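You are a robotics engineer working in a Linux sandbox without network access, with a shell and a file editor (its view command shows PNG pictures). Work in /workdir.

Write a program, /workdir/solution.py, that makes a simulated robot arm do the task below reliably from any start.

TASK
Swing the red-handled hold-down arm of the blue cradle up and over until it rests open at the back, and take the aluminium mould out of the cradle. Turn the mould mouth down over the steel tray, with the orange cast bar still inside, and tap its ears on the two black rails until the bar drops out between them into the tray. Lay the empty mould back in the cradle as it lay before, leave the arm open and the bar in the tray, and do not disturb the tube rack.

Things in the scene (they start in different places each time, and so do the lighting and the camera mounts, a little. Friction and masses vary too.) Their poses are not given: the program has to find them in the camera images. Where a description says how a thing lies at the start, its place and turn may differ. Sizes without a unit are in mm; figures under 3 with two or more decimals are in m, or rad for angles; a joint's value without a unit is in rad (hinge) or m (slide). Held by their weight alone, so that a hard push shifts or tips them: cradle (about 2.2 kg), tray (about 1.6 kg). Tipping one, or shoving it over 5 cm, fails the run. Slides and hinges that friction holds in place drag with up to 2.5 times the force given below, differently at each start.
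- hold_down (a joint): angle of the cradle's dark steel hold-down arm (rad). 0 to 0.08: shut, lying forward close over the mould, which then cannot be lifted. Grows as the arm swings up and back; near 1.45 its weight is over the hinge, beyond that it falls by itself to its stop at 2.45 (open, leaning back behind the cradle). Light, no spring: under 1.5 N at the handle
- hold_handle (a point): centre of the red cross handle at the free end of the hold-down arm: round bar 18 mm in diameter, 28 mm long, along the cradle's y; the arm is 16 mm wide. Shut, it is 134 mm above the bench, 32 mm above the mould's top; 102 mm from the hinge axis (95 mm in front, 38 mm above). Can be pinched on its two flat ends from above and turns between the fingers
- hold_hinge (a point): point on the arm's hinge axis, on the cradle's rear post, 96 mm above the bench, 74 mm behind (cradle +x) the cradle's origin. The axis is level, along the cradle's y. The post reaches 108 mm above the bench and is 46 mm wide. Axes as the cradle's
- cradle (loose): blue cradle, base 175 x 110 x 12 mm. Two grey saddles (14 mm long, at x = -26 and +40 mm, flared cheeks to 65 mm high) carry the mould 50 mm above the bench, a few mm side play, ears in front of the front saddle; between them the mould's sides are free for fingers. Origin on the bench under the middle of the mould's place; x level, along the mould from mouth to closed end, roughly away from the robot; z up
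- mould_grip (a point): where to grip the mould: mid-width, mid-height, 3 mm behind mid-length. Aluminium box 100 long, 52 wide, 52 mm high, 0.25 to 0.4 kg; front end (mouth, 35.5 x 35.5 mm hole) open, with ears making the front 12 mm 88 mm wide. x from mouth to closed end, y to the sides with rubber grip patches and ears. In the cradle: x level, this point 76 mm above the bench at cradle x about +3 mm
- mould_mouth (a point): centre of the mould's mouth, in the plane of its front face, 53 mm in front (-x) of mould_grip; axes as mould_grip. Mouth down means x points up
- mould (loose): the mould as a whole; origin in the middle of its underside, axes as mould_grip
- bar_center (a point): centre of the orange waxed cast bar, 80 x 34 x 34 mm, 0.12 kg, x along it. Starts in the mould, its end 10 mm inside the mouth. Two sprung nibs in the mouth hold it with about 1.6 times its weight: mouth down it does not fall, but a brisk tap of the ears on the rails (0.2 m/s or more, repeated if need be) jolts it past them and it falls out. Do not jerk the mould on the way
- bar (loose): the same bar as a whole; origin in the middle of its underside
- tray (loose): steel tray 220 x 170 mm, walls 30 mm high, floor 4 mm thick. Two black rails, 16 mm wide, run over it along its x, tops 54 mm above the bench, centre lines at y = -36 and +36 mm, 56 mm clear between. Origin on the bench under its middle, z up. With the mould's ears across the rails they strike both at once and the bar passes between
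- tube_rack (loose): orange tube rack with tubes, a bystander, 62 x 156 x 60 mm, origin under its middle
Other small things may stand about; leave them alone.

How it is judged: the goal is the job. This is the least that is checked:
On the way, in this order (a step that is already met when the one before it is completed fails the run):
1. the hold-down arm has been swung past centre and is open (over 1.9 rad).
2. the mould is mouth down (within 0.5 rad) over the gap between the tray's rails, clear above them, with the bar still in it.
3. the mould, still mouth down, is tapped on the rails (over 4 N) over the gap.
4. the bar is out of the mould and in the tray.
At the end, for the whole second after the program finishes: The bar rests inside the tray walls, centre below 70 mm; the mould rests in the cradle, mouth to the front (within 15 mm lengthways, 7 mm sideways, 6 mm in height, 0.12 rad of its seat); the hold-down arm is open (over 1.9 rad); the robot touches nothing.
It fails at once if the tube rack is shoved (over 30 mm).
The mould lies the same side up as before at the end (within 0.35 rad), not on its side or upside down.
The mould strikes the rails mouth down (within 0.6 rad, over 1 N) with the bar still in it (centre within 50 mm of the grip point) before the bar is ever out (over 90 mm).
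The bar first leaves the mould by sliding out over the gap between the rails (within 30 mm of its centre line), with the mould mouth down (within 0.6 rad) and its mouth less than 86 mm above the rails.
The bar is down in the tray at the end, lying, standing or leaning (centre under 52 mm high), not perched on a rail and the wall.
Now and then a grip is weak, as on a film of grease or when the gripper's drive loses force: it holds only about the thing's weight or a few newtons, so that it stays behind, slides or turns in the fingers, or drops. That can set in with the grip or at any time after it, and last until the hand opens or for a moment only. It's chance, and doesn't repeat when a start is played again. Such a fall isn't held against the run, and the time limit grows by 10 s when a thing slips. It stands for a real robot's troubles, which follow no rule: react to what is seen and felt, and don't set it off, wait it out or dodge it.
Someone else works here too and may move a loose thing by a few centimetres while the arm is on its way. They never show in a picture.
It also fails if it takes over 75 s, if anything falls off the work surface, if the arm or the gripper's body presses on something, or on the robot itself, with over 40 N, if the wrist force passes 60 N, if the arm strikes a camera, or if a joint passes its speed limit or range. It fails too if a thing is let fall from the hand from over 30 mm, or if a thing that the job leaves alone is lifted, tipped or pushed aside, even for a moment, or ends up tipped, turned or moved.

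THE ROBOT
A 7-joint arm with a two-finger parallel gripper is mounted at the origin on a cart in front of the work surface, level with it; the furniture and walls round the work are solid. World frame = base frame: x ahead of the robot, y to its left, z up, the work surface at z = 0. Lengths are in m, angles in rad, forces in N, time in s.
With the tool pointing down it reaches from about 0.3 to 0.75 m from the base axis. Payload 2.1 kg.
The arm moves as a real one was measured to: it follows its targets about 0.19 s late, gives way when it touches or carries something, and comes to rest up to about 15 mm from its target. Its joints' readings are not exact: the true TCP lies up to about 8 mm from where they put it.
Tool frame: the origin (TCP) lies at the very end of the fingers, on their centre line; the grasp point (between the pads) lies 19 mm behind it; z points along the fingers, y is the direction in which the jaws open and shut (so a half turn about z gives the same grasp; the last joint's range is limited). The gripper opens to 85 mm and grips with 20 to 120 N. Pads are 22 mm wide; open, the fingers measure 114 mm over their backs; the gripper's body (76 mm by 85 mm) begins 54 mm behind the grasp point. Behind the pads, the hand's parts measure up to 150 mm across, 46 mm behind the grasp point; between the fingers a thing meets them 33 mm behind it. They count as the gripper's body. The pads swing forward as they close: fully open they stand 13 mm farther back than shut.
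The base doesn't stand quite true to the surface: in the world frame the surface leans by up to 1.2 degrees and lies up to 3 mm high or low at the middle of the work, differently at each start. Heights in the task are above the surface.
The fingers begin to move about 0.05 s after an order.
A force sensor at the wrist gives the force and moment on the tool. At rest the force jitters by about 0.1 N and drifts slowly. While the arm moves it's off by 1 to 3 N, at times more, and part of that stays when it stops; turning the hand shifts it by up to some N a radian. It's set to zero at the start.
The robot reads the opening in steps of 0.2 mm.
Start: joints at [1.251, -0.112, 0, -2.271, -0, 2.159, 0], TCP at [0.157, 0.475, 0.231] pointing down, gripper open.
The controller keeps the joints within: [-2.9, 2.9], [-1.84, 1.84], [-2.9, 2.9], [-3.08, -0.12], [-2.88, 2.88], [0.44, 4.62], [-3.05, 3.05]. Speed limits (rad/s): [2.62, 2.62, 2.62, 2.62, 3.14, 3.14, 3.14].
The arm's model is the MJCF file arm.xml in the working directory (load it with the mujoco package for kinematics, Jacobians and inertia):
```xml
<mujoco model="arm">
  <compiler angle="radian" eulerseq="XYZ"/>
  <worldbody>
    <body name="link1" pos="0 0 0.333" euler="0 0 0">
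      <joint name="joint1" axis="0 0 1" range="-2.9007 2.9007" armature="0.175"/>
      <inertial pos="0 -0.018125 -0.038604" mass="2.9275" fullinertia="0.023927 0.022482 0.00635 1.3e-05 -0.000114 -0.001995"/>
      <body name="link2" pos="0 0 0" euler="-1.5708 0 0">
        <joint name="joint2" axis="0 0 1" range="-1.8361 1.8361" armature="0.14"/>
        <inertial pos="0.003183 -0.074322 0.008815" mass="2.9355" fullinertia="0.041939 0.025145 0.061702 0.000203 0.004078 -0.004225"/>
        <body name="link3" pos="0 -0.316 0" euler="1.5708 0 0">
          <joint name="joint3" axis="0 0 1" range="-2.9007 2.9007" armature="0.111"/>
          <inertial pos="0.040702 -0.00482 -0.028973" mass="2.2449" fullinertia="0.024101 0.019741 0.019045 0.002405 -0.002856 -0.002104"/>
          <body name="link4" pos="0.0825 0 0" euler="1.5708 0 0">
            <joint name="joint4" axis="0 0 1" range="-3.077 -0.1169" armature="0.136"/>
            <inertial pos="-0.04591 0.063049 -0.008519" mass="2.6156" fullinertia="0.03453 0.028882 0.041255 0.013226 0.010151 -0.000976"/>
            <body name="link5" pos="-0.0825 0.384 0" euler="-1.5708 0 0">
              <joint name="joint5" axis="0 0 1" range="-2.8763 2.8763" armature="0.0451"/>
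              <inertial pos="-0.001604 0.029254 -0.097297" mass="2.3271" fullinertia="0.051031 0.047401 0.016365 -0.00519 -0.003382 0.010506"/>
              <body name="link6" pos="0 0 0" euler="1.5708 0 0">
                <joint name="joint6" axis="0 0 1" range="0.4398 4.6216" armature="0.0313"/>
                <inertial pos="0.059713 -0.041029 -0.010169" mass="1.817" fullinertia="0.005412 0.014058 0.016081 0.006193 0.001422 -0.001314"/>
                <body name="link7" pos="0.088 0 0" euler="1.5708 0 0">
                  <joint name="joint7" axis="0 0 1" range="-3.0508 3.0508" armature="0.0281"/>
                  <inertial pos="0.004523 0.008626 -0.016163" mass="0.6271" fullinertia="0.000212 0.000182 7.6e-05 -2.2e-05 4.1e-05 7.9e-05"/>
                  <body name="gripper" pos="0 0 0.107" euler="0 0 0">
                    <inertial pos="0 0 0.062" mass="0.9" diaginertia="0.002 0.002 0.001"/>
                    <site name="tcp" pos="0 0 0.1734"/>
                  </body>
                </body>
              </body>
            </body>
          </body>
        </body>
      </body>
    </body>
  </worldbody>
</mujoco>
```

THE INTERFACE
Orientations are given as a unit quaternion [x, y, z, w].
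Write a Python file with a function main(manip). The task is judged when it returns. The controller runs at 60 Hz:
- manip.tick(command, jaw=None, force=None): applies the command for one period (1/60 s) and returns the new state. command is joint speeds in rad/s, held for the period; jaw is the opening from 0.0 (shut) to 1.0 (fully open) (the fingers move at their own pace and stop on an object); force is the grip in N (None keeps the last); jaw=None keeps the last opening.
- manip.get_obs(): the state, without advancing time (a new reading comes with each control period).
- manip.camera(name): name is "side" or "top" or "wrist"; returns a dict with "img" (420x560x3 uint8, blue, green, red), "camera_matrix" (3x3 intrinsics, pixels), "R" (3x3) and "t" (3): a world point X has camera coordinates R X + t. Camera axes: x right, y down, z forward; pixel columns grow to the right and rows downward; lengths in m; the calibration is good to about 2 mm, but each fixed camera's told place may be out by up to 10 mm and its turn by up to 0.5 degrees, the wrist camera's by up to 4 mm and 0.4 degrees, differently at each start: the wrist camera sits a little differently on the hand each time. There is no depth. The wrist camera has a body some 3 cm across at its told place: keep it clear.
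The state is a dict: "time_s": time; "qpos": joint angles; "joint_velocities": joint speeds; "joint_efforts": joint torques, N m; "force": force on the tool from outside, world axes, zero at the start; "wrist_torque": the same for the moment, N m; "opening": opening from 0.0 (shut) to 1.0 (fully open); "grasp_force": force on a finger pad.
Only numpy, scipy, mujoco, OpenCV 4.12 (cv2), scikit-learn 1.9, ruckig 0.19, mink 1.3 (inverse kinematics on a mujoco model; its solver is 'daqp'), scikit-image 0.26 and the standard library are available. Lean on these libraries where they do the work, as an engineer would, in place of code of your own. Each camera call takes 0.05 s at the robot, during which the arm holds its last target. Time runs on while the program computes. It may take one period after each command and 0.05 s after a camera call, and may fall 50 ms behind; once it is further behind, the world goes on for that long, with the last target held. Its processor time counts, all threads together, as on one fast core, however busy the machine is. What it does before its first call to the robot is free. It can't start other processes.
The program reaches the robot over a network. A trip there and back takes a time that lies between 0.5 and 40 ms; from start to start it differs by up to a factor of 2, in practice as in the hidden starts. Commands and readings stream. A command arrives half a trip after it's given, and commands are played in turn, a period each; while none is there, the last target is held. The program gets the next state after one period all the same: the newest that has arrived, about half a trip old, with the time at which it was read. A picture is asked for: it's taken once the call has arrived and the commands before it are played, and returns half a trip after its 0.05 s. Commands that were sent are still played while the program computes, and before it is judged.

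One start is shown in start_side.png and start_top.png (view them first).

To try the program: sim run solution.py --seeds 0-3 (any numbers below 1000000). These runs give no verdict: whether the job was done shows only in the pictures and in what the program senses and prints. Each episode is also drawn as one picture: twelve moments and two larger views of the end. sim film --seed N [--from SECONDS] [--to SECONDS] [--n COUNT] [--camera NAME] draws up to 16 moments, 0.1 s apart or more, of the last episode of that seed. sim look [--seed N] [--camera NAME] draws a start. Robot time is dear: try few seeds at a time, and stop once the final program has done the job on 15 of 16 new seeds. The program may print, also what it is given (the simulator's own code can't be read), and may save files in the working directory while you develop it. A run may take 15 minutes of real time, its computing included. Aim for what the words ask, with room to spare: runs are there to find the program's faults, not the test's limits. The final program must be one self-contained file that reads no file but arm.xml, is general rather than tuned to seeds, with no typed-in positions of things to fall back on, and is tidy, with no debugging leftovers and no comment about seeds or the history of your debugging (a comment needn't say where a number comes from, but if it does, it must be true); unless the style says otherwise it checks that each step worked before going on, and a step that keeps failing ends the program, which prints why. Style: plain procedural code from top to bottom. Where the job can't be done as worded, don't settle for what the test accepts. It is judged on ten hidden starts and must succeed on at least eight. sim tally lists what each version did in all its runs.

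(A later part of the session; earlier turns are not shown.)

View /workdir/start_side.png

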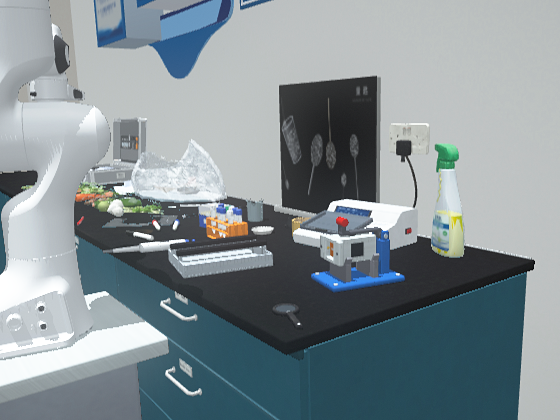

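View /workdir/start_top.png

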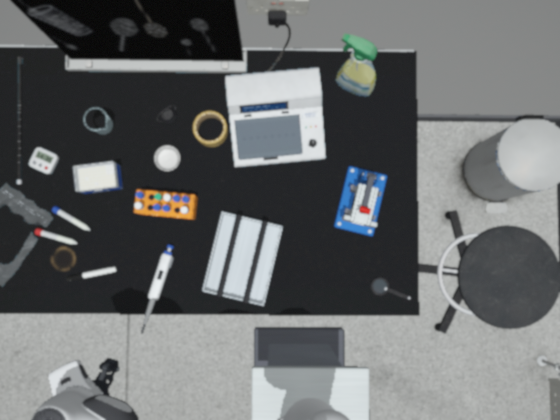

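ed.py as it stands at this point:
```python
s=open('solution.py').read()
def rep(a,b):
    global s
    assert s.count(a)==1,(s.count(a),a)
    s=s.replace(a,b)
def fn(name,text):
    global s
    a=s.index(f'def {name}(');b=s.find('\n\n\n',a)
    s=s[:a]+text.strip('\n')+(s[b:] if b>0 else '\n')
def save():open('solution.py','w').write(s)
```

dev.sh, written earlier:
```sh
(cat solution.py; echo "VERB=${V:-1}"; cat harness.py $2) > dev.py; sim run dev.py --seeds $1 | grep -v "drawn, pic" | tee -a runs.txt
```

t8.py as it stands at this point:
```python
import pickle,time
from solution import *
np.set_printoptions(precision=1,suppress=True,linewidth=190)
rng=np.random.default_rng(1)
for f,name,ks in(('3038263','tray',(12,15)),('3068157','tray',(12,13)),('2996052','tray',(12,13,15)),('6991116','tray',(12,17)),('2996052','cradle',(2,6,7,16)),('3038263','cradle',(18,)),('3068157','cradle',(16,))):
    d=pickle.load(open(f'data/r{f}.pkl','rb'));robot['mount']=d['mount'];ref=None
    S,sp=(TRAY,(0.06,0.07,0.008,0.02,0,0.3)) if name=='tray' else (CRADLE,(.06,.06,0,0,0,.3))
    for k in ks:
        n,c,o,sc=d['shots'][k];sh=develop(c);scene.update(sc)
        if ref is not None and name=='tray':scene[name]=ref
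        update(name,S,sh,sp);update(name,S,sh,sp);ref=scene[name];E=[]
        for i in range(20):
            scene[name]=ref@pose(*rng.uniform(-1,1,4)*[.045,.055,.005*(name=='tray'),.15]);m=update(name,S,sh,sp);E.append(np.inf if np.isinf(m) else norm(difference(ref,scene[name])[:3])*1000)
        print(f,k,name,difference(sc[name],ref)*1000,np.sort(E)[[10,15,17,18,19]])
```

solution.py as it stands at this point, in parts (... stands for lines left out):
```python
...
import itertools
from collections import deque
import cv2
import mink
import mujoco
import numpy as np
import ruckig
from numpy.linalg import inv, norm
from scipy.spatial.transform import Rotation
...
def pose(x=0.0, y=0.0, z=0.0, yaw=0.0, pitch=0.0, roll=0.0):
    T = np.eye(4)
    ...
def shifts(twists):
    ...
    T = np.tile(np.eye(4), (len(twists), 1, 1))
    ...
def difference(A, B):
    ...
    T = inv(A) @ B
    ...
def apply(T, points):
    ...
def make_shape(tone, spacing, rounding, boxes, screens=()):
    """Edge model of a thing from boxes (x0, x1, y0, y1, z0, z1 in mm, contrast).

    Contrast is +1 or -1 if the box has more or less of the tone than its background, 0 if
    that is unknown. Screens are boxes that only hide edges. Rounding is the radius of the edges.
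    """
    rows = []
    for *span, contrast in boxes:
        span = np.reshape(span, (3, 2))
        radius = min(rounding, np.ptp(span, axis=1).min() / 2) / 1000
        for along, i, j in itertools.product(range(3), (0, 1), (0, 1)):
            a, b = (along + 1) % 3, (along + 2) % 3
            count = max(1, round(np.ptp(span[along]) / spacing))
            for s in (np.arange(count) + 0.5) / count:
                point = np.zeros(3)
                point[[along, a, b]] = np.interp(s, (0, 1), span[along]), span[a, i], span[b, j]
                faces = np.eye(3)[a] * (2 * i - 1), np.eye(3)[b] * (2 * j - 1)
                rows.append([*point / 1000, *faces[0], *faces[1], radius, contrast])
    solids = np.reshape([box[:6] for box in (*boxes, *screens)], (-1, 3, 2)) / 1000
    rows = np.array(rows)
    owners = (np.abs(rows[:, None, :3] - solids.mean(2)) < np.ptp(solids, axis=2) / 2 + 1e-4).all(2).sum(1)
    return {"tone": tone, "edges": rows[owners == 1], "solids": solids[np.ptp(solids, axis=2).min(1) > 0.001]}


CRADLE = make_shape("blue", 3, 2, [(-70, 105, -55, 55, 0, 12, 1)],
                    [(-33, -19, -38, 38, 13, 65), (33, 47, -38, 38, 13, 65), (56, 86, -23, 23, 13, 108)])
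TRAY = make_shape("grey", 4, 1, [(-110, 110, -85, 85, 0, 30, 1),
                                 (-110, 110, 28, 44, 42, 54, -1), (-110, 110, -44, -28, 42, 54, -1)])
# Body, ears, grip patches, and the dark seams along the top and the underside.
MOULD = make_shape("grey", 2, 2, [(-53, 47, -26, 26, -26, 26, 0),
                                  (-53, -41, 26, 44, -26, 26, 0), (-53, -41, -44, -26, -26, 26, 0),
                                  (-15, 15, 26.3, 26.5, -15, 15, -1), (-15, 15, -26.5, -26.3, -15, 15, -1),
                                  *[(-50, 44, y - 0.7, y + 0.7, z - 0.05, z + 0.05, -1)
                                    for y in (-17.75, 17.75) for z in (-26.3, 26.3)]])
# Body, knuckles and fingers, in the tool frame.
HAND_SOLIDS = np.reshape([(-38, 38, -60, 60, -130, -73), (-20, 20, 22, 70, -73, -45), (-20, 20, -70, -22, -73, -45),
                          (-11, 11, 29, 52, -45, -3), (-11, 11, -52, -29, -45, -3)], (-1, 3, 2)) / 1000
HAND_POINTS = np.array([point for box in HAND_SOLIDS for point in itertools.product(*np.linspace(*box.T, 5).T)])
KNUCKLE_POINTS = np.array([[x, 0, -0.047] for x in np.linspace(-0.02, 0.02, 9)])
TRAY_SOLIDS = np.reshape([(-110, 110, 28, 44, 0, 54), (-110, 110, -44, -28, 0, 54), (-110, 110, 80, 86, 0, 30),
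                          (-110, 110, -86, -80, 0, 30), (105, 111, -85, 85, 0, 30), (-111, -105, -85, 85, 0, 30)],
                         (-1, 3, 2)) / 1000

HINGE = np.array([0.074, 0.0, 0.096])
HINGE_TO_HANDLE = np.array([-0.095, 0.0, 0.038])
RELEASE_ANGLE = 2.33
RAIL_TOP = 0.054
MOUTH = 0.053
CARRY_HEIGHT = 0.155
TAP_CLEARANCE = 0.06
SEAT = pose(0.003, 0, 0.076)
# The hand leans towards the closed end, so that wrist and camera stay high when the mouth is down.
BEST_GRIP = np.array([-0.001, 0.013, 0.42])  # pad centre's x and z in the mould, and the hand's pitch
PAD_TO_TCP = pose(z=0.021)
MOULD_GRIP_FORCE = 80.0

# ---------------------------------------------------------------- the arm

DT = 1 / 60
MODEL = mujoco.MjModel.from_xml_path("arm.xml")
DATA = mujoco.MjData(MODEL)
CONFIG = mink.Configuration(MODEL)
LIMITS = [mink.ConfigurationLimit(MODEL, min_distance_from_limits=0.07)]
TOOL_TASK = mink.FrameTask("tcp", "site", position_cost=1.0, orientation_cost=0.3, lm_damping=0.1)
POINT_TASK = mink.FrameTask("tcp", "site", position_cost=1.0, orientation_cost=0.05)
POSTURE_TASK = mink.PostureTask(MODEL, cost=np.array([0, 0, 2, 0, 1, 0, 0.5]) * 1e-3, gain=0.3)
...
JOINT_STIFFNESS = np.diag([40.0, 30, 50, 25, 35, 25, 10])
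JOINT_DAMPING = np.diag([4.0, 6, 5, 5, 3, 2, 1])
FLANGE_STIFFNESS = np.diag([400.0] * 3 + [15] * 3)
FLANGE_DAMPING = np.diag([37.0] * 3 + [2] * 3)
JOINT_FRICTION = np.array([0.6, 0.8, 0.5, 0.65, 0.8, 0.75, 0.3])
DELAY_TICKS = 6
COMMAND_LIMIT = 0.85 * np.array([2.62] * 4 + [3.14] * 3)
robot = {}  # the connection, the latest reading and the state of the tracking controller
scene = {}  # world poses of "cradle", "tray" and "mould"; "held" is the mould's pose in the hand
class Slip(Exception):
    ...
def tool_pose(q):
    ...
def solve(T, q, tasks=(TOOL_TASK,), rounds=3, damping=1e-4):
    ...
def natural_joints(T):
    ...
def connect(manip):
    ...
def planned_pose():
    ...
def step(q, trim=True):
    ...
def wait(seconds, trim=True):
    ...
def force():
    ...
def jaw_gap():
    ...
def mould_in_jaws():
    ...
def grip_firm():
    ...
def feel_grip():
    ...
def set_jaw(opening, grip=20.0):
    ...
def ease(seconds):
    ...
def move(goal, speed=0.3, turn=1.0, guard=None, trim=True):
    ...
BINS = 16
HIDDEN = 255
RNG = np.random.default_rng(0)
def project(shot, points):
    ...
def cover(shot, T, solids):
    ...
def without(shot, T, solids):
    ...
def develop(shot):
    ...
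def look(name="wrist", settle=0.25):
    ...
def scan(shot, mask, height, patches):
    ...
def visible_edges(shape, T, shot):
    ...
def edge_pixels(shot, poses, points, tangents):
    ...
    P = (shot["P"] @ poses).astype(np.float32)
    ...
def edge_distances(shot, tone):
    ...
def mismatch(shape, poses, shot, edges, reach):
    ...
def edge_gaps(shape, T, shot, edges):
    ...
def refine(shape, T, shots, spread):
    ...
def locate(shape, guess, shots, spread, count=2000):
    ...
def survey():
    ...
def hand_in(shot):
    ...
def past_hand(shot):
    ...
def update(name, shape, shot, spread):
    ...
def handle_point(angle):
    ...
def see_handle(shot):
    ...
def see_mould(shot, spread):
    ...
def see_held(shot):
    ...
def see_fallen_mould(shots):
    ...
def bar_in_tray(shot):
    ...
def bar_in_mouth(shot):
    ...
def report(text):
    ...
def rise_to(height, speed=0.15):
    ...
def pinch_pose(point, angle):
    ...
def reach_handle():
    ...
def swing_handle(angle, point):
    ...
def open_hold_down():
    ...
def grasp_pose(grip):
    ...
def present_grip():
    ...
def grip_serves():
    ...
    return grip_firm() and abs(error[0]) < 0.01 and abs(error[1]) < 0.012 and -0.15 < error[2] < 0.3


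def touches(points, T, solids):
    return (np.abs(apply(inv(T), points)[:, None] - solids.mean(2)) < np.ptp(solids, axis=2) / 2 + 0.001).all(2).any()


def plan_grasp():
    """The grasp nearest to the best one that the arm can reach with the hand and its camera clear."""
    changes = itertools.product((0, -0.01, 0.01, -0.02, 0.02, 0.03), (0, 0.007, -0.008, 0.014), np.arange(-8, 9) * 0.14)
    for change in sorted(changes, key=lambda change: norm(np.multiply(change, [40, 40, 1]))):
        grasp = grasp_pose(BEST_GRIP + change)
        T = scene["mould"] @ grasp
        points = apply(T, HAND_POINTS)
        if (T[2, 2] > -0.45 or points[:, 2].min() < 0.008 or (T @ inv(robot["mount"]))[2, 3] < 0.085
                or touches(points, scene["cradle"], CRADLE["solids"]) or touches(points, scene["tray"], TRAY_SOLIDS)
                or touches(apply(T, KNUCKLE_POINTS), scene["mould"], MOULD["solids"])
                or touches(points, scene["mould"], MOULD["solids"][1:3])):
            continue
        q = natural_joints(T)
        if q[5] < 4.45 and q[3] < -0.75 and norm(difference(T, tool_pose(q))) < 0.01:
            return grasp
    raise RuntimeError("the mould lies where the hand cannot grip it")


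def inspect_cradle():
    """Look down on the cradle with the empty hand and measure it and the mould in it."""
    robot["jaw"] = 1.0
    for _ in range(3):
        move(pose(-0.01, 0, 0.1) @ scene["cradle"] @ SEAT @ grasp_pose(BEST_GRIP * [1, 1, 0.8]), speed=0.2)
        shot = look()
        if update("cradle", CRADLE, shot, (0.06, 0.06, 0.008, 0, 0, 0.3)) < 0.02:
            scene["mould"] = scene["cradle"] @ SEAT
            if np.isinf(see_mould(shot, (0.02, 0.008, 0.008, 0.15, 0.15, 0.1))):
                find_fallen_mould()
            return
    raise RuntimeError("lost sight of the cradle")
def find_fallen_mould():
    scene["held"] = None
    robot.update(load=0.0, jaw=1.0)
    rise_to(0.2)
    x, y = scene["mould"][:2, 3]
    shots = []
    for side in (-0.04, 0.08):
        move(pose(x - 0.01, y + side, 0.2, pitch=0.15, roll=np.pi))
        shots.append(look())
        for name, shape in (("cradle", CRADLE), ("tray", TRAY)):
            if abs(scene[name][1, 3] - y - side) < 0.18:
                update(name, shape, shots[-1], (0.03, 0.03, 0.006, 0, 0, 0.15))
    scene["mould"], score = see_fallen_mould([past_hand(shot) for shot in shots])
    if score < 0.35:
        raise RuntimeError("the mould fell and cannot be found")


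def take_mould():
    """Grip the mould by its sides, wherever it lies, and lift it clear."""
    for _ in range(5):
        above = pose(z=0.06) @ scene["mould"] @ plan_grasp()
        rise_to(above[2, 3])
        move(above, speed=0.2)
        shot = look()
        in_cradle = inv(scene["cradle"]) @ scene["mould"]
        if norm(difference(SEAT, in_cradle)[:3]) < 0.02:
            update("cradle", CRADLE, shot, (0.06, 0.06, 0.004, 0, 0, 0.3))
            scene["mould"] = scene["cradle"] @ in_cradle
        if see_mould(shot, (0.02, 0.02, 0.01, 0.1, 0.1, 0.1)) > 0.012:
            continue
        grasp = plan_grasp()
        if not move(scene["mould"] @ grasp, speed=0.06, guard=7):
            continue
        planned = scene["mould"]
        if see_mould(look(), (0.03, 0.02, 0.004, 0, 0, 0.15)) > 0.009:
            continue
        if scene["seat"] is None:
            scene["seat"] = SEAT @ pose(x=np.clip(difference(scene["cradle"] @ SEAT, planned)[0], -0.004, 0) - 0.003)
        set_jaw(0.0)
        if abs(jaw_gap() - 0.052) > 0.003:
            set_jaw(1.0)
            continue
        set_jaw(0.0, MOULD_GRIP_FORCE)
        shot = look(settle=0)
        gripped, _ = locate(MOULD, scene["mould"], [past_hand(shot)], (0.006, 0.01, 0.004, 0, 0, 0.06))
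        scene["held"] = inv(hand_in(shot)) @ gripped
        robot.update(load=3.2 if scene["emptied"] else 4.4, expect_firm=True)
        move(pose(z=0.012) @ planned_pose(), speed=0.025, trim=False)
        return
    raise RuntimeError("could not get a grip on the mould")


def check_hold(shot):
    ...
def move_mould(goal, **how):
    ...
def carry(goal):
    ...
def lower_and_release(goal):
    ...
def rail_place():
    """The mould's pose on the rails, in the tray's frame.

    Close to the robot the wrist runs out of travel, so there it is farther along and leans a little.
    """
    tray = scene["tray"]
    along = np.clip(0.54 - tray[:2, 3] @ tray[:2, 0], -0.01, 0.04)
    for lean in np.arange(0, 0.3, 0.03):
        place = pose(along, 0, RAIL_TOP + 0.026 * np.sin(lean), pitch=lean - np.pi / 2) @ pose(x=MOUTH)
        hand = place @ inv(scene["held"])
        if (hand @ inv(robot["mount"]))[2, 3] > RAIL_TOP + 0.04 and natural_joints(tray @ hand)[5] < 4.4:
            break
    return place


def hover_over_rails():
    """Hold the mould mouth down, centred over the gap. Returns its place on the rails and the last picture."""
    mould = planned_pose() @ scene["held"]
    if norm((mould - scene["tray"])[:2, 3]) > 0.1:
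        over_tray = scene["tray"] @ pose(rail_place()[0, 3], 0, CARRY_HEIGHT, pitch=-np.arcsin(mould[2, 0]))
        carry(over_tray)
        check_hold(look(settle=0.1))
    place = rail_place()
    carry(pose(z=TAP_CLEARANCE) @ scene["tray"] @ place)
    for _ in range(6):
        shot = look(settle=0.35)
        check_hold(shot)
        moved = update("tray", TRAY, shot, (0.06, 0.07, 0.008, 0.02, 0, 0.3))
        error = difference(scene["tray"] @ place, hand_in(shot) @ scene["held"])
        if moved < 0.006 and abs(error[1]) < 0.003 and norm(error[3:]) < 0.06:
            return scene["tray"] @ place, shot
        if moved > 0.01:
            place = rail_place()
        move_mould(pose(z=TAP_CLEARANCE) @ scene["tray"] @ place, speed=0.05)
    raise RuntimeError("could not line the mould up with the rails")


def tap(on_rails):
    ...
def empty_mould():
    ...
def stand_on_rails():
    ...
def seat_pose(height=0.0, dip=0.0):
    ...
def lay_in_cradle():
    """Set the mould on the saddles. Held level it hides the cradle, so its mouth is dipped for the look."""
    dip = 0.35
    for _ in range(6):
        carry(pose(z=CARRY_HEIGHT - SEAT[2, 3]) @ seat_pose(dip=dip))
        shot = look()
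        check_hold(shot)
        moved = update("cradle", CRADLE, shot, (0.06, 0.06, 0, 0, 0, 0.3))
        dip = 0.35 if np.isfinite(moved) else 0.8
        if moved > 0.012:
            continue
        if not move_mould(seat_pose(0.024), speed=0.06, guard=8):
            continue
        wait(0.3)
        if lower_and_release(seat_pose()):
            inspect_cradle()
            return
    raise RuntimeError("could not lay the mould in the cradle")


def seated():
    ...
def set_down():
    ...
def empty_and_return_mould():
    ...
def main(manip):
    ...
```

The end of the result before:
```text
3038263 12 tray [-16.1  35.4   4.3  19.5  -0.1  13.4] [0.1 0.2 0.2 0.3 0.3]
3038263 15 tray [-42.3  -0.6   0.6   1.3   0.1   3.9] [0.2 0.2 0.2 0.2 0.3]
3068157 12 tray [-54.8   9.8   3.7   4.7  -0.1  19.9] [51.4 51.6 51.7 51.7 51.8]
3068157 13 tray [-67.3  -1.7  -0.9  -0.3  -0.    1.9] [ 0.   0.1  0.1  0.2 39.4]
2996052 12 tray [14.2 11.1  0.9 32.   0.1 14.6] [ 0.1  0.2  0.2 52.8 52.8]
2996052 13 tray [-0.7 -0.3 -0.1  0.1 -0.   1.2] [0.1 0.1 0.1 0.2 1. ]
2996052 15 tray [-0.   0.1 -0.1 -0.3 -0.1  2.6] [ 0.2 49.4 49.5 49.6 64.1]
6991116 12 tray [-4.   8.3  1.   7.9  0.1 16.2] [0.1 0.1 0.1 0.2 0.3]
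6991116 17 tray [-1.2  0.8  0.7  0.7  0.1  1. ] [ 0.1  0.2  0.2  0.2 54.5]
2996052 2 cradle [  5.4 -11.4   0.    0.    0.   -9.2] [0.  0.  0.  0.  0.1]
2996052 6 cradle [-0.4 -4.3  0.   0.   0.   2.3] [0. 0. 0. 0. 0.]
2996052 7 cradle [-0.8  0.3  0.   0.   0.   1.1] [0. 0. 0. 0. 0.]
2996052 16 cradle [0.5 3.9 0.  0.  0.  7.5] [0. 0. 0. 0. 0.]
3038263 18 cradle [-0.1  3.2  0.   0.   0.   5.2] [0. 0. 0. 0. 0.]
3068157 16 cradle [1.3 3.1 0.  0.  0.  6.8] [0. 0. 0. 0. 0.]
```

```bash
cd /workdir; python3 - <<'E'
from ed import *
import ed
a=ed.s.index('TRAY = ');b=ed.s.index('# Body, ears')
ed.s=ed.s[:a]+'''# Pan, rails, and the bright rim of the far wall.
TRAY = make_shape("grey", 4, 1, [(-110, 110, -85, 85, 0, 30, 1), (-110, 110, 28, 44, 42, 54, -1),
                                 (-110, 110, -44, -28, 42, 54, -1), (105.5, 110, -83, 83, 30.2, 30.3, 1)])
'''+ed.s[b:]
rep('''        over_tray = scene["tray"] @ pose(rail_place()[0, 3], 0, CARRY_HEIGHT, pitch=-np.arcsin(mould[2, 0]))
        carry(over_tray)
        check_hold(look(settle=0.1))
''','''        carry(scene["tray"] @ pose(z=CARRY_HEIGHT, pitch=-max(LOOKING_DIP, np.arcsin(mould[2, 0]))))
        shot = look()
        check_hold(shot)
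        update("tray", TRAY, shot, (0.07, 0.07, 0.005, 0, 0, 0.3))
''')
rep('(0.06, 0.07, 0.008, 0.02, 0, 0.3)','(0.03, 0.07, 0.008, 0.02, 0, 0.3)')
rep('TAP_CLEARANCE = 0.06\n','TAP_CLEARANCE = 0.06\nLOOKING_DIP = 0.35  # held level, the mould hides what is under it from the wrist camera\n')
rep('    dip = 0.35\n','    dip = LOOKING_DIP\n');rep('dip = 0.35 if','dip = LOOKING_DIP if')
rep('"""Set the mould on the saddles. Held level it hides the cradle, so its mouth is dipped for the look."""','"""Find the cradle past the held mould, and set the mould on the saddles."""')
rep('-0.01, 0.04)\n    for lean','-0.01, 0.03)\n    for lean')
save()
E
sed -i 's/(0.06,0.07,0.008/(0.03,0.07,0.008/; s/\[.045,.055/[.03,.055/' t8.py; OMP_NUM_THREADS=1 python3 t8.py | grep tray
cat > fault.py <<'E'
_FS={}
def _fault(k):
    t=robot['obs']['time_s']
    if scene['held'] is not None and 't0' not in _FS:
        import os
        n=0
        while True:
            try:os.close(os.open(f'data/lock{n}',os.O_CREAT|os.O_EXCL));break
            except FileExistsError:n+=1
        _FS['t0']=t+TIMES[n%len(TIMES)][0];_FS['d']=TIMES[n%len(TIMES)][1];print('FAULT at',_FS)
    if 't0' in _FS and _FS['t0']<t<_FS['t0']+_FS['d']:k=dict(k,jaw=.66)
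    return k
E
rm -f data/lock*; (echo "TIMES=[(1.5,.4),(2.3,.4),(3.4,.4),(5.5,.4)]"; cat fault.py) > f.py; V=0 sh dev.sh 5-8 f.py
```

```text
3038263 12 tray [-17.7  35.3   4.3  16.7  -0.1  11. ] [0.2 0.3 0.3 0.4 0.4]
3038263 15 tray [-43.8  -0.6   0.7   1.2   0.1   3. ] [0.3 0.4 0.5 0.6 0.6]
3068157 12 tray [-6.  10.8  3.8  4.  -0.  18.4] [0.7 1.3 1.5 1.7 1.8]
3068157 13 tray [-68.8  -1.7  -0.8  -0.1   0.    1.7] [0.1 0.2 0.2 0.3 0.3]
2996052 12 tray [11.4 11.1  0.9 34.1  0.1 14.9] [0.3 0.7 0.8 1.  1.3]
2996052 13 tray [-4.1 -0.3 -0.1  1.4 -0.   0.4] [0.2 0.5 0.7 0.8 1.1]
2996052 15 tray [-3.6  0.1 -0.1  0.8 -0.   2. ] [0.3 0.7 0.8 1.5 1.8]
6991116 12 tray [-5.7  8.3  1.1  8.4  0.  15.3] [0.2 0.3 0.3 0.4 0.7]
6991116 17 tray [-2.8  0.8  0.7  0.5  0.   1.5] [0.3 0.4 0.5 0.5 0.5]
seed 5: ran (22.57 s, 1.86 s of it while the program computed)
  peaks (forces smoothed over 0.04 s; joint_speed as a share of its limit): {'wrist_N': 6.03, 'joint_speed': 0.43}
  printed:
    id 6274576
      9.4 s: the hold-down arm is open
    FAULT at {'t0': 16.175, 'd': 0.4}
     16.5 s: the grip on the mould gave way
     16.6 s: setting the mould down to grip it afresh
     17.1 s: the grip on the mould gave way
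     17.1 s: the mould has left the fingers
     19.7 s: stopped: the mould lies where the hand cannot grip it
seed 6: ran (40.6 s, 1.98 s of it while the program computed)
  peaks (forces smoothed over 0.04 s; joint_speed as a share of its limit): {'wrist_N': 12.22, 'joint_speed': 0.58}
  printed:
    id 6161197
      9.4 s: the hold-down arm is open
    FAULT at {'t0': 15.2917, 'd': 0.4}
     15.6 s: the grip on the mould gave way
     15.7 s: setting the mould down to grip it afresh
     16.2 s: the grip on the mould gave way
     16.2 s: the mould has left the fingers
     30.9 s: tapped the rails with 18 N
     32.4 s: the bar is in the tray
     39.2 s: the empty mould is back in the cradle
seed 7: ran (41.49 s, 1.67 s of it while the program computed)
  peaks (forces smoothed over 0.04 s; joint_speed as a share of its limit): {'wrist_N': 13.11, 'joint_speed': 0.72}
  printed:
    id 6281998
      9.6 s: the hold-down arm is open
    FAULT at {'t0': 19.5583, 'd': 0.4}
     20.1 s: the grip on the mould gave way
     20.1 s: the mould has left the fingers
     30.8 s: the grip on the mould gave way
     33.3 s: the bar is in the tray
     40.0 s: the empty mould is back in the cradle
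seed 8: ran (23.56 s, 1.88 s of it while the program computed)
  peaks (forces smoothed over 0.04 s; joint_speed as a share of its limit): {'wrist_N': 8.4, 'joint_speed': 0.44}; upsets: ['tray was moved 16 mm at 16.1 s']
  printed:
    id 6487574
      9.4 s: the hold-down arm is open
    FAULT at {'t0': 17.2833, 'd': 0.4}
     17.6 s: the grip on the mould gave way
     17.7 s: setting the mould down to grip it afresh
     18.2 s: the grip on the mould gave way
     18.2 s: the mould has left the fingers
     20.7 s: stopped: the mould lies where the hand cannot grip it
4 run
```

```bash
cd /workdir; cat > drops.py <<'E'
import sys,pickle
from solution import *
import solution as S
np.set_printoptions(precision=0,suppress=True,linewidth=190)
rows=[]
for f in sys.argv[1:]:
    d=pickle.load(open(f'data/r{f}.pkl','rb'));fs=[x for x in d['fits'] if x[1]=='MOULD' and x[5][3]==.2]
    k=fs[0][0];b=max([x for x in fs if x[0]==k],key=lambda x:x[4]);ims=[]
    print(f,k,[round(float(x[4]),2) for x in fs],difference(d['shots'][k][3]['tray'],b[3])*1000,difference(d['shots'][k][3]['cradle'],b[3])*1000)
    for i in (k-1,k,min(k+2,len(d['shots'])-1)):
        c=d['shots'][i][1];sh=develop(c);im=c['img'].copy()
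        for x,y in project(sh,apply(b[3],visible_edges(MOULD,b[3],sh)[0])):cv2.circle(im,(int(x+.5),int(y+.5)),1,(0,255,0),-1)
        ims.append(im)
    rows.append(np.hstack(ims))
cv2.imwrite('pics/z.png',np.vstack(rows))
E
python3 drops.py 6274576 6161197 6281998 6487574; ls -t pics | head -6
```

View /workdir/pics/z.png

```text
6274576 13 [0.44, 0.4, 0.36, 0.38, 0.41, 0.46] [  -82.    -6.    34.  -238. -1518.   225.] [  -38.  -304.    34.  -265. -1513.   197.]
6161197 13 [0.69, 0.69, 0.69, 0.68, 0.43, 0.68] [ 56. 226.  72.  -6. -23.  10.] [  9.   4.  78.  -7. -23.  -4.]
6281998 14 [0.42, 0.44, 0.4, 0.59, 0.42, 0.42] [  -14.    -3.   108.   153. -1591.   176.] [  -51.   188.   115.   412. -1559.   428.]
6487574 14 [0.51, 0.6, 0.49, 0.45, 0.45, 0.57] [   6.   -2.   69. -577.   44.  195.] [  33. -220.   72. -566.  114.  -45.]
z.png
film_24_8.png
film_24_7.png
film_24_6.png
film_24_5.png
a.png
```

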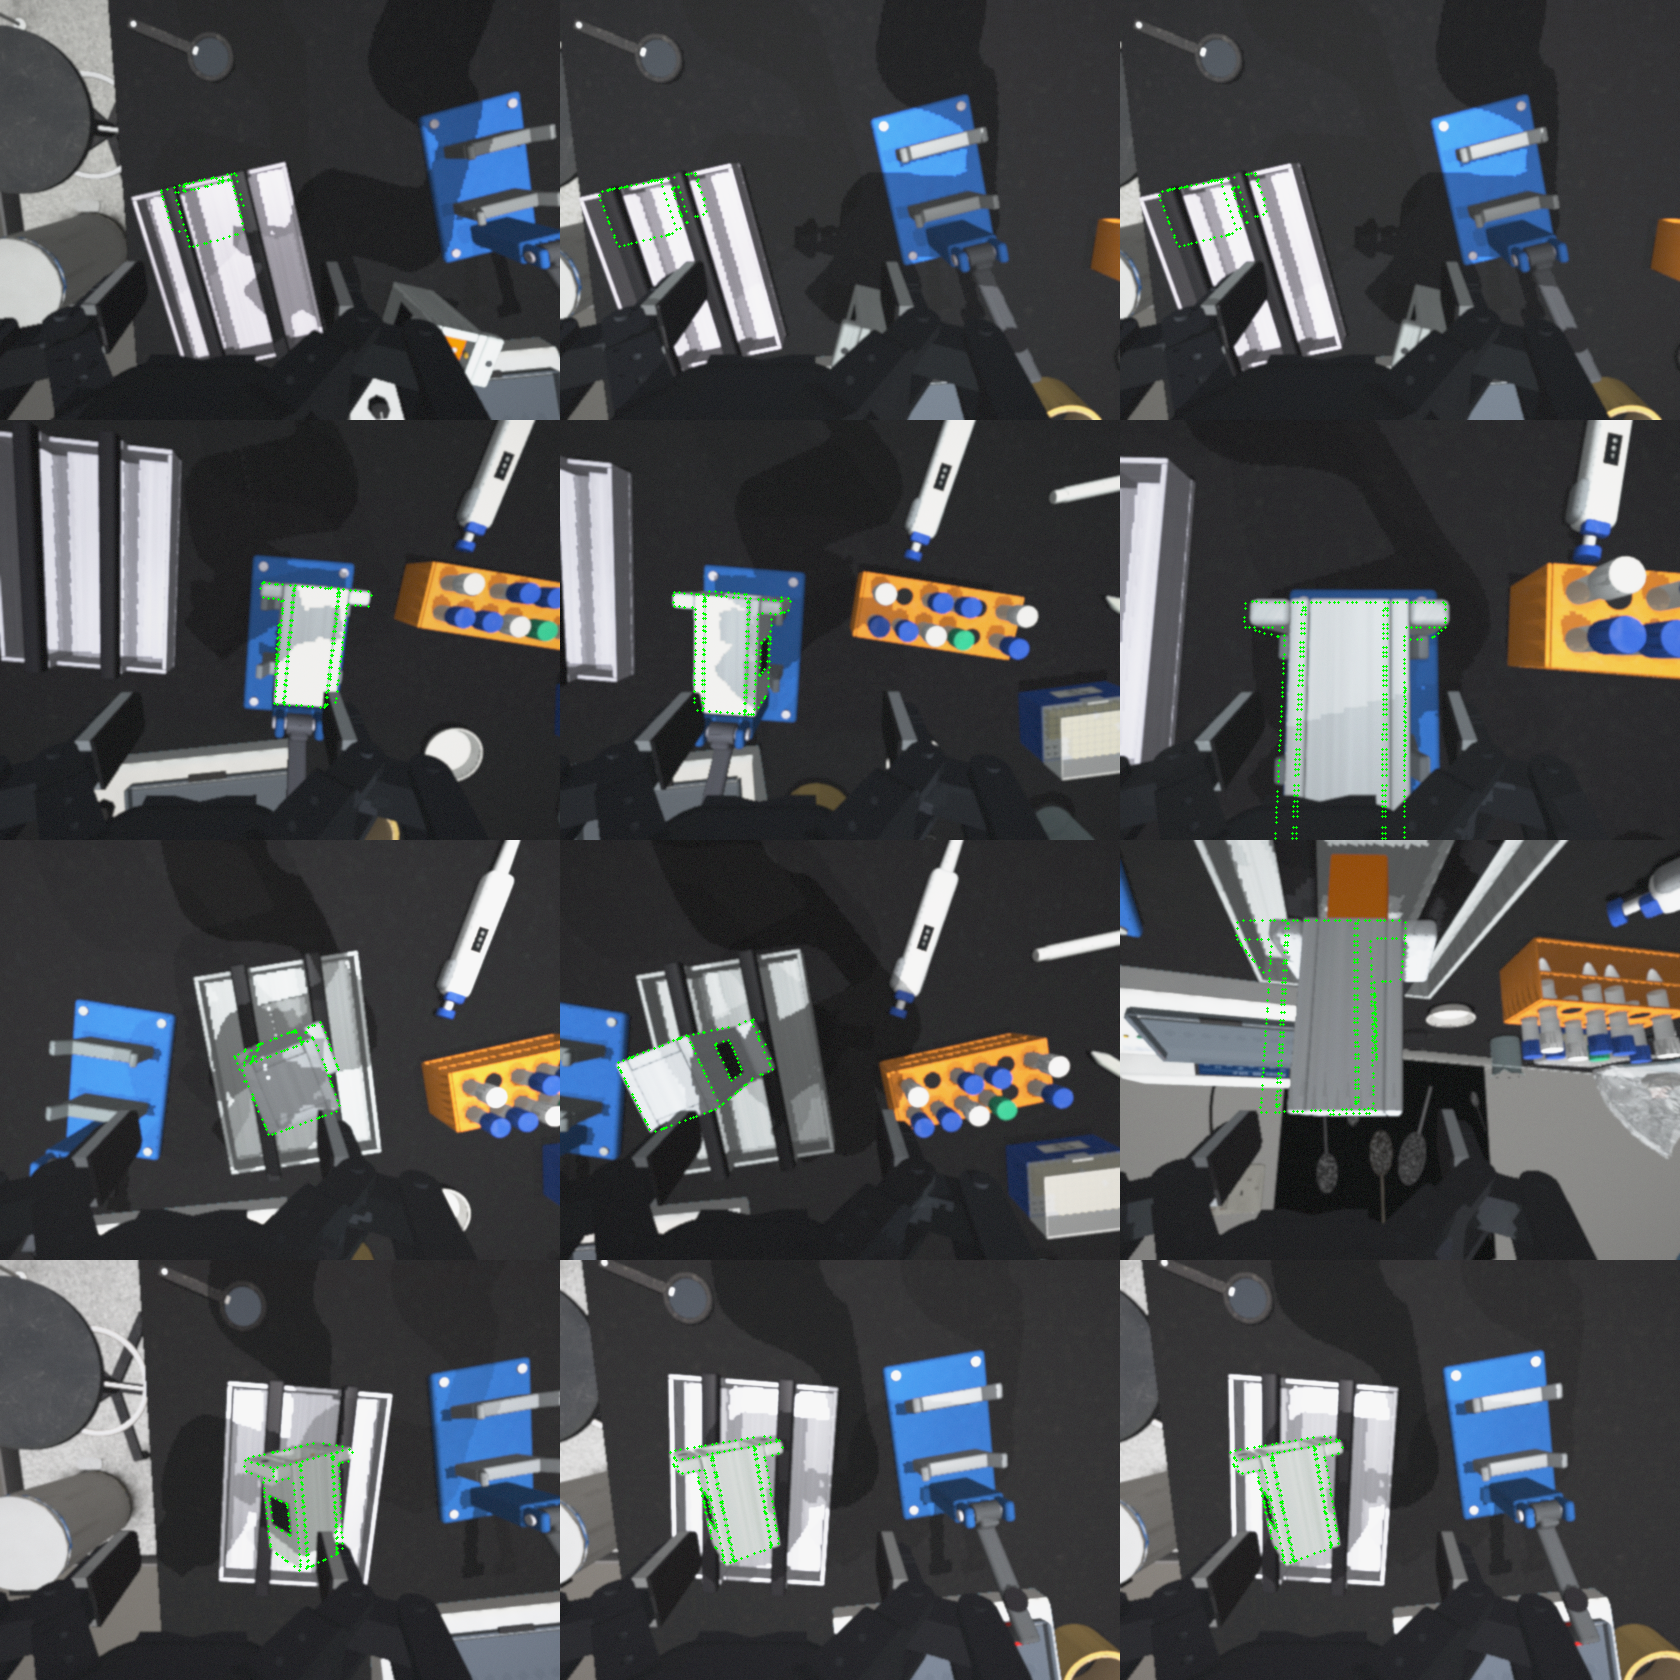

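```bash
cd /workdir; python3 - <<'E'
from ed import *
fn('plan_grasp','''
def plan_grasp():
    """The grasp nearest to the best one that the arm can reach with the hand and its camera clear.

    Returns the tool's pose in the world and the mould's expected pose in the hand. A mould that
    lies rolled over may be taken askew; the closing fingers right it.
    """
    mould = scene["mould"]
    righting = np.clip(-mould[2, 1], -0.3, 0.3)
    changes = itertools.product((0, -0.01, 0.01, -0.02, 0.02, 0.03), (0, 0.007, -0.008, 0.014),
                                np.arange(-8, 9) * 0.14, (0, 1))
    for *change, askew in sorted(changes, key=lambda change: np.square(change) @ [1600, 1600, 1, 1]):
        grasp = grasp_pose(BEST_GRIP + change)
        T = mould @ pose(roll=askew * righting) @ grasp
        points = apply(T, HAND_POINTS)
        if (T[2, 2] > -0.45 or points[:, 2].min() < 0.008 or (T @ inv(robot["mount"]))[2, 3] < 0.09
                or touches(points, scene["cradle"], CRADLE["solids"]) or touches(points, scene["tray"], TRAY_SOLIDS)
                or touches(apply(T, KNUCKLE_POINTS), mould, MOULD["solids"])
                or touches(points, mould, MOULD["solids"][1:])):
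            continue
        q = natural_joints(T)
        if q[5] < 4.45 and q[3] < -0.75 and norm(difference(T, tool_pose(q))) < 0.01:
            return T, inv(grasp)
    raise RuntimeError("the mould lies where the hand cannot grip it")
''')
rep('above = pose(z=0.06) @ scene["mould"] @ plan_grasp()','above = pose(z=0.06) @ plan_grasp()[0]')
rep('''        grasp = plan_grasp()
        if not move(scene["mould"] @ grasp, speed''','''        grasp, expected = plan_grasp()
        if not move(grasp, speed''')
rep('''locate(MOULD, scene["mould"], [past_hand(shot)], (0.006, 0.01, 0.004, 0, 0, 0.06))''','''locate(MOULD, hand_in(shot) @ expected, [past_hand(shot)], (0.01, 0.008, 0.006, 0, 0, 0.04))''')
rep('''    if score < 0.35:
        raise RuntimeError("the mould fell''','''    if score < 0.48:
        raise RuntimeError("the mould fell''')
rep('move(pose(x - 0.01, y + side, 0.2, pitch=0.15','move(pose(x + 0.02, y + side, 0.2, pitch=0.15')
save()
E
rm -f data/lock*; (echo "TIMES=[(3.4,.25)]"; cat fault.py) > f.py; V=0 sh dev.sh 8 f.py;  V=0 sh dev.sh 9-20;  V=0 sh dev.sh 1
```

```text
seed 8: ran (31.84 s, 2.2 s of it while the program computed)
  peaks (forces smoothed over 0.04 s; joint_speed as a share of its limit): {'wrist_N': 8.39, 'joint_speed': 0.55}; upsets: ['tray was moved 16 mm at 16.1 s']
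  printed:
    id 3034389
      9.5 s: the hold-down arm is open
    FAULT at {'t0': 17.3083, 'd': 0.25}
     17.6 s: the grip on the mould gave way
     18.0 s: the grip on the mould gave way
     18.0 s: the mould has left the fingers
     30.3 s: stopped: the mould lies where the hand cannot grip it
1 run
seed 9: ran (31.9 s, 0.4 s of it while the program computed)
  peaks (forces smoothed over 0.04 s; joint_speed as a share of its limit): {'wrist_N': 13.84, 'joint_speed': 0.59}; upsets: ['tray was moved 22 mm at 16.9 s']
  printed:
    id 6663772
     10.0 s: the hold-down arm is open
     22.3 s: tapped the rails with 18 N
     23.9 s: the bar is in the tray
     30.5 s: the empty mould is back in the cradle
seed 10: ran (31.43 s, 0.45 s of it while the program computed)
  peaks (forces smoothed over 0.04 s; joint_speed as a share of its limit): {'wrist_N': 13.96, 'joint_speed': 0.61}
  printed:
    id 6790548
      9.3 s: the hold-down arm is open
     22.0 s: tapped the rails with 19 N
     23.5 s: the bar is in the tray
     30.0 s: the empty mould is back in the cradle
seed 11: ran (31.12 s, 0.44 s of it while the program computed)
  peaks (forces smoothed over 0.04 s; joint_speed as a share of its limit): {'wrist_N': 12.07, 'joint_speed': 0.58}
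  printed:
    id 6752702
      9.6 s: the hold-down arm is open
     21.6 s: tapped the rails with 16 N
     23.1 s: the bar is in the tray
     29.7 s: the empty mould is back in the cradle
seed 12: ran (31.13 s, 0.46 s of it while the program computed)
  peaks (forces smoothed over 0.04 s; joint_speed as a share of its limit): {'wrist_N': 14.07, 'joint_speed': 0.62}
  printed:
    id 6733484
      9.7 s: the hold-down arm is open
     21.6 s: tapped the rails with 20 N
     23.1 s: the bar is in the tray
     29.7 s: the empty mould is back in the cradle
seed 13: ran (30.53 s, 0.42 s of it while the program computed)
  peaks (forces smoothed over 0.04 s; joint_speed as a share of its limit): {'wrist_N': 15.81, 'joint_speed': 0.59}; upsets: ['tray was moved 32 mm at 3.5 s']
  printed:
    id 1388212
      9.3 s: the hold-down arm is open
     21.1 s: tapped the rails with 15 N
     22.6 s: the bar is in the tray
     29.1 s: the empty mould is back in the cradle
seed 14: ran (31.6 s, 0.42 s of it while the program computed)
  peaks (forces smoothed over 0.04 s; joint_speed as a share of its limit): {'wrist_N': 10.22, 'joint_speed': 0.6}
  printed:
    id 2740635
      9.9 s: the hold-down arm is open
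     22.1 s: tapped the rails with 20 N
     23.6 s: the bar is in the tray
     30.2 s: the empty mould is back in the cradle
seed 15: ran (31.59 s, 0.44 s of it while the program computed)
  peaks (forces smoothed over 0.04 s; joint_speed as a share of its limit): {'wrist_N': 16.02, 'joint_speed': 0.58}
  printed:
    id 3206865
      9.4 s: the hold-down arm is open
     22.2 s: tapped the rails with 17 N
     23.7 s: the bar is in the tray
     30.1 s: the empty mould is back in the cradle
seed 16: ran (32.27 s, 0.42 s of it while the program computed)
  peaks (forces smoothed over 0.04 s; joint_speed as a share of its limit): {'wrist_N': 12.64, 'joint_speed': 0.59}; upsets: ['tray was moved 20 mm at 1.5 s']
  printed:
    id 3643421
     10.1 s: the hold-down arm is open
     22.5 s: tapped the rails with 13 N
     24.0 s: the bar is in the tray
     30.8 s: the empty mould is back in the cradle
seed 17: ran (32.37 s, 0.57 s of it while the program computed)
  peaks (forces smoothed over 0.04 s; joint_speed as a share of its limit): {'wrist_N': 12.73, 'joint_speed': 0.59}
  printed:
    id 308589
      9.5 s: the hold-down arm is open
     22.9 s: tapped the rails with 15 N
     24.4 s: the bar is in the tray
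     30.9 s: the empty mould is back in the cradle
seed 18: ran (31.67 s, 0.48 s of it while the program computed)
  peaks (forces smoothed over 0.04 s; joint_speed as a share of its limit): {'wrist_N': 12.58, 'joint_speed': 0.61}; upsets: ['tray was moved 35 mm at 16.8 s']
  printed:
    id 2314888
      9.9 s: the hold-down arm is open
     22.2 s: tapped the rails with 18 N
     23.7 s: the bar is in the tray
     30.2 s: the empty mould is back in the cradle
seed 19: ran (31.37 s, 0.47 s of it while the program computed)
  peaks (forces smoothed over 0.04 s; joint_speed as a share of its limit): {'wrist_N': 13.63, 'joint_speed': 0.6}
  printed:
    id 6543029
      9.8 s: the hold-down arm is open
     21.8 s: tapped the rails with 18 N
     23.3 s: the bar is in the tray
     29.9 s: the empty mould is back in the cradle
seed 20: ran (32.12 s, 0.57 s of it while the program computed)
  peaks (forces smoothed over 0.04 s; joint_speed as a share of its limit): {'wrist_N': 8.95, 'joint_speed': 0.89}; upsets: ['tray was moved 26 mm at 1.5 s']
  printed:
    id 8062288
     10.1 s: the hold-down arm is open
     22.2 s: tapped the rails with 11 N
     23.8 s: the bar is in the tray
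     30.6 s: the empty mould is back in the cradle
12 run
seed 1: ran (31.97 s, 0.49 s of it while the program computed)
  peaks (forces smoothed over 0.04 s; joint_speed as a share of its limit): {'wrist_N': 11.09, 'joint_speed': 0.58}
  printed:
    id 6587851
     10.1 s: the hold-down arm is open
     22.3 s: tapped the rails with 16 N
     23.8 s: the bar is in the tray
     30.5 s: the empty mould is back in the cradle
1 run
```

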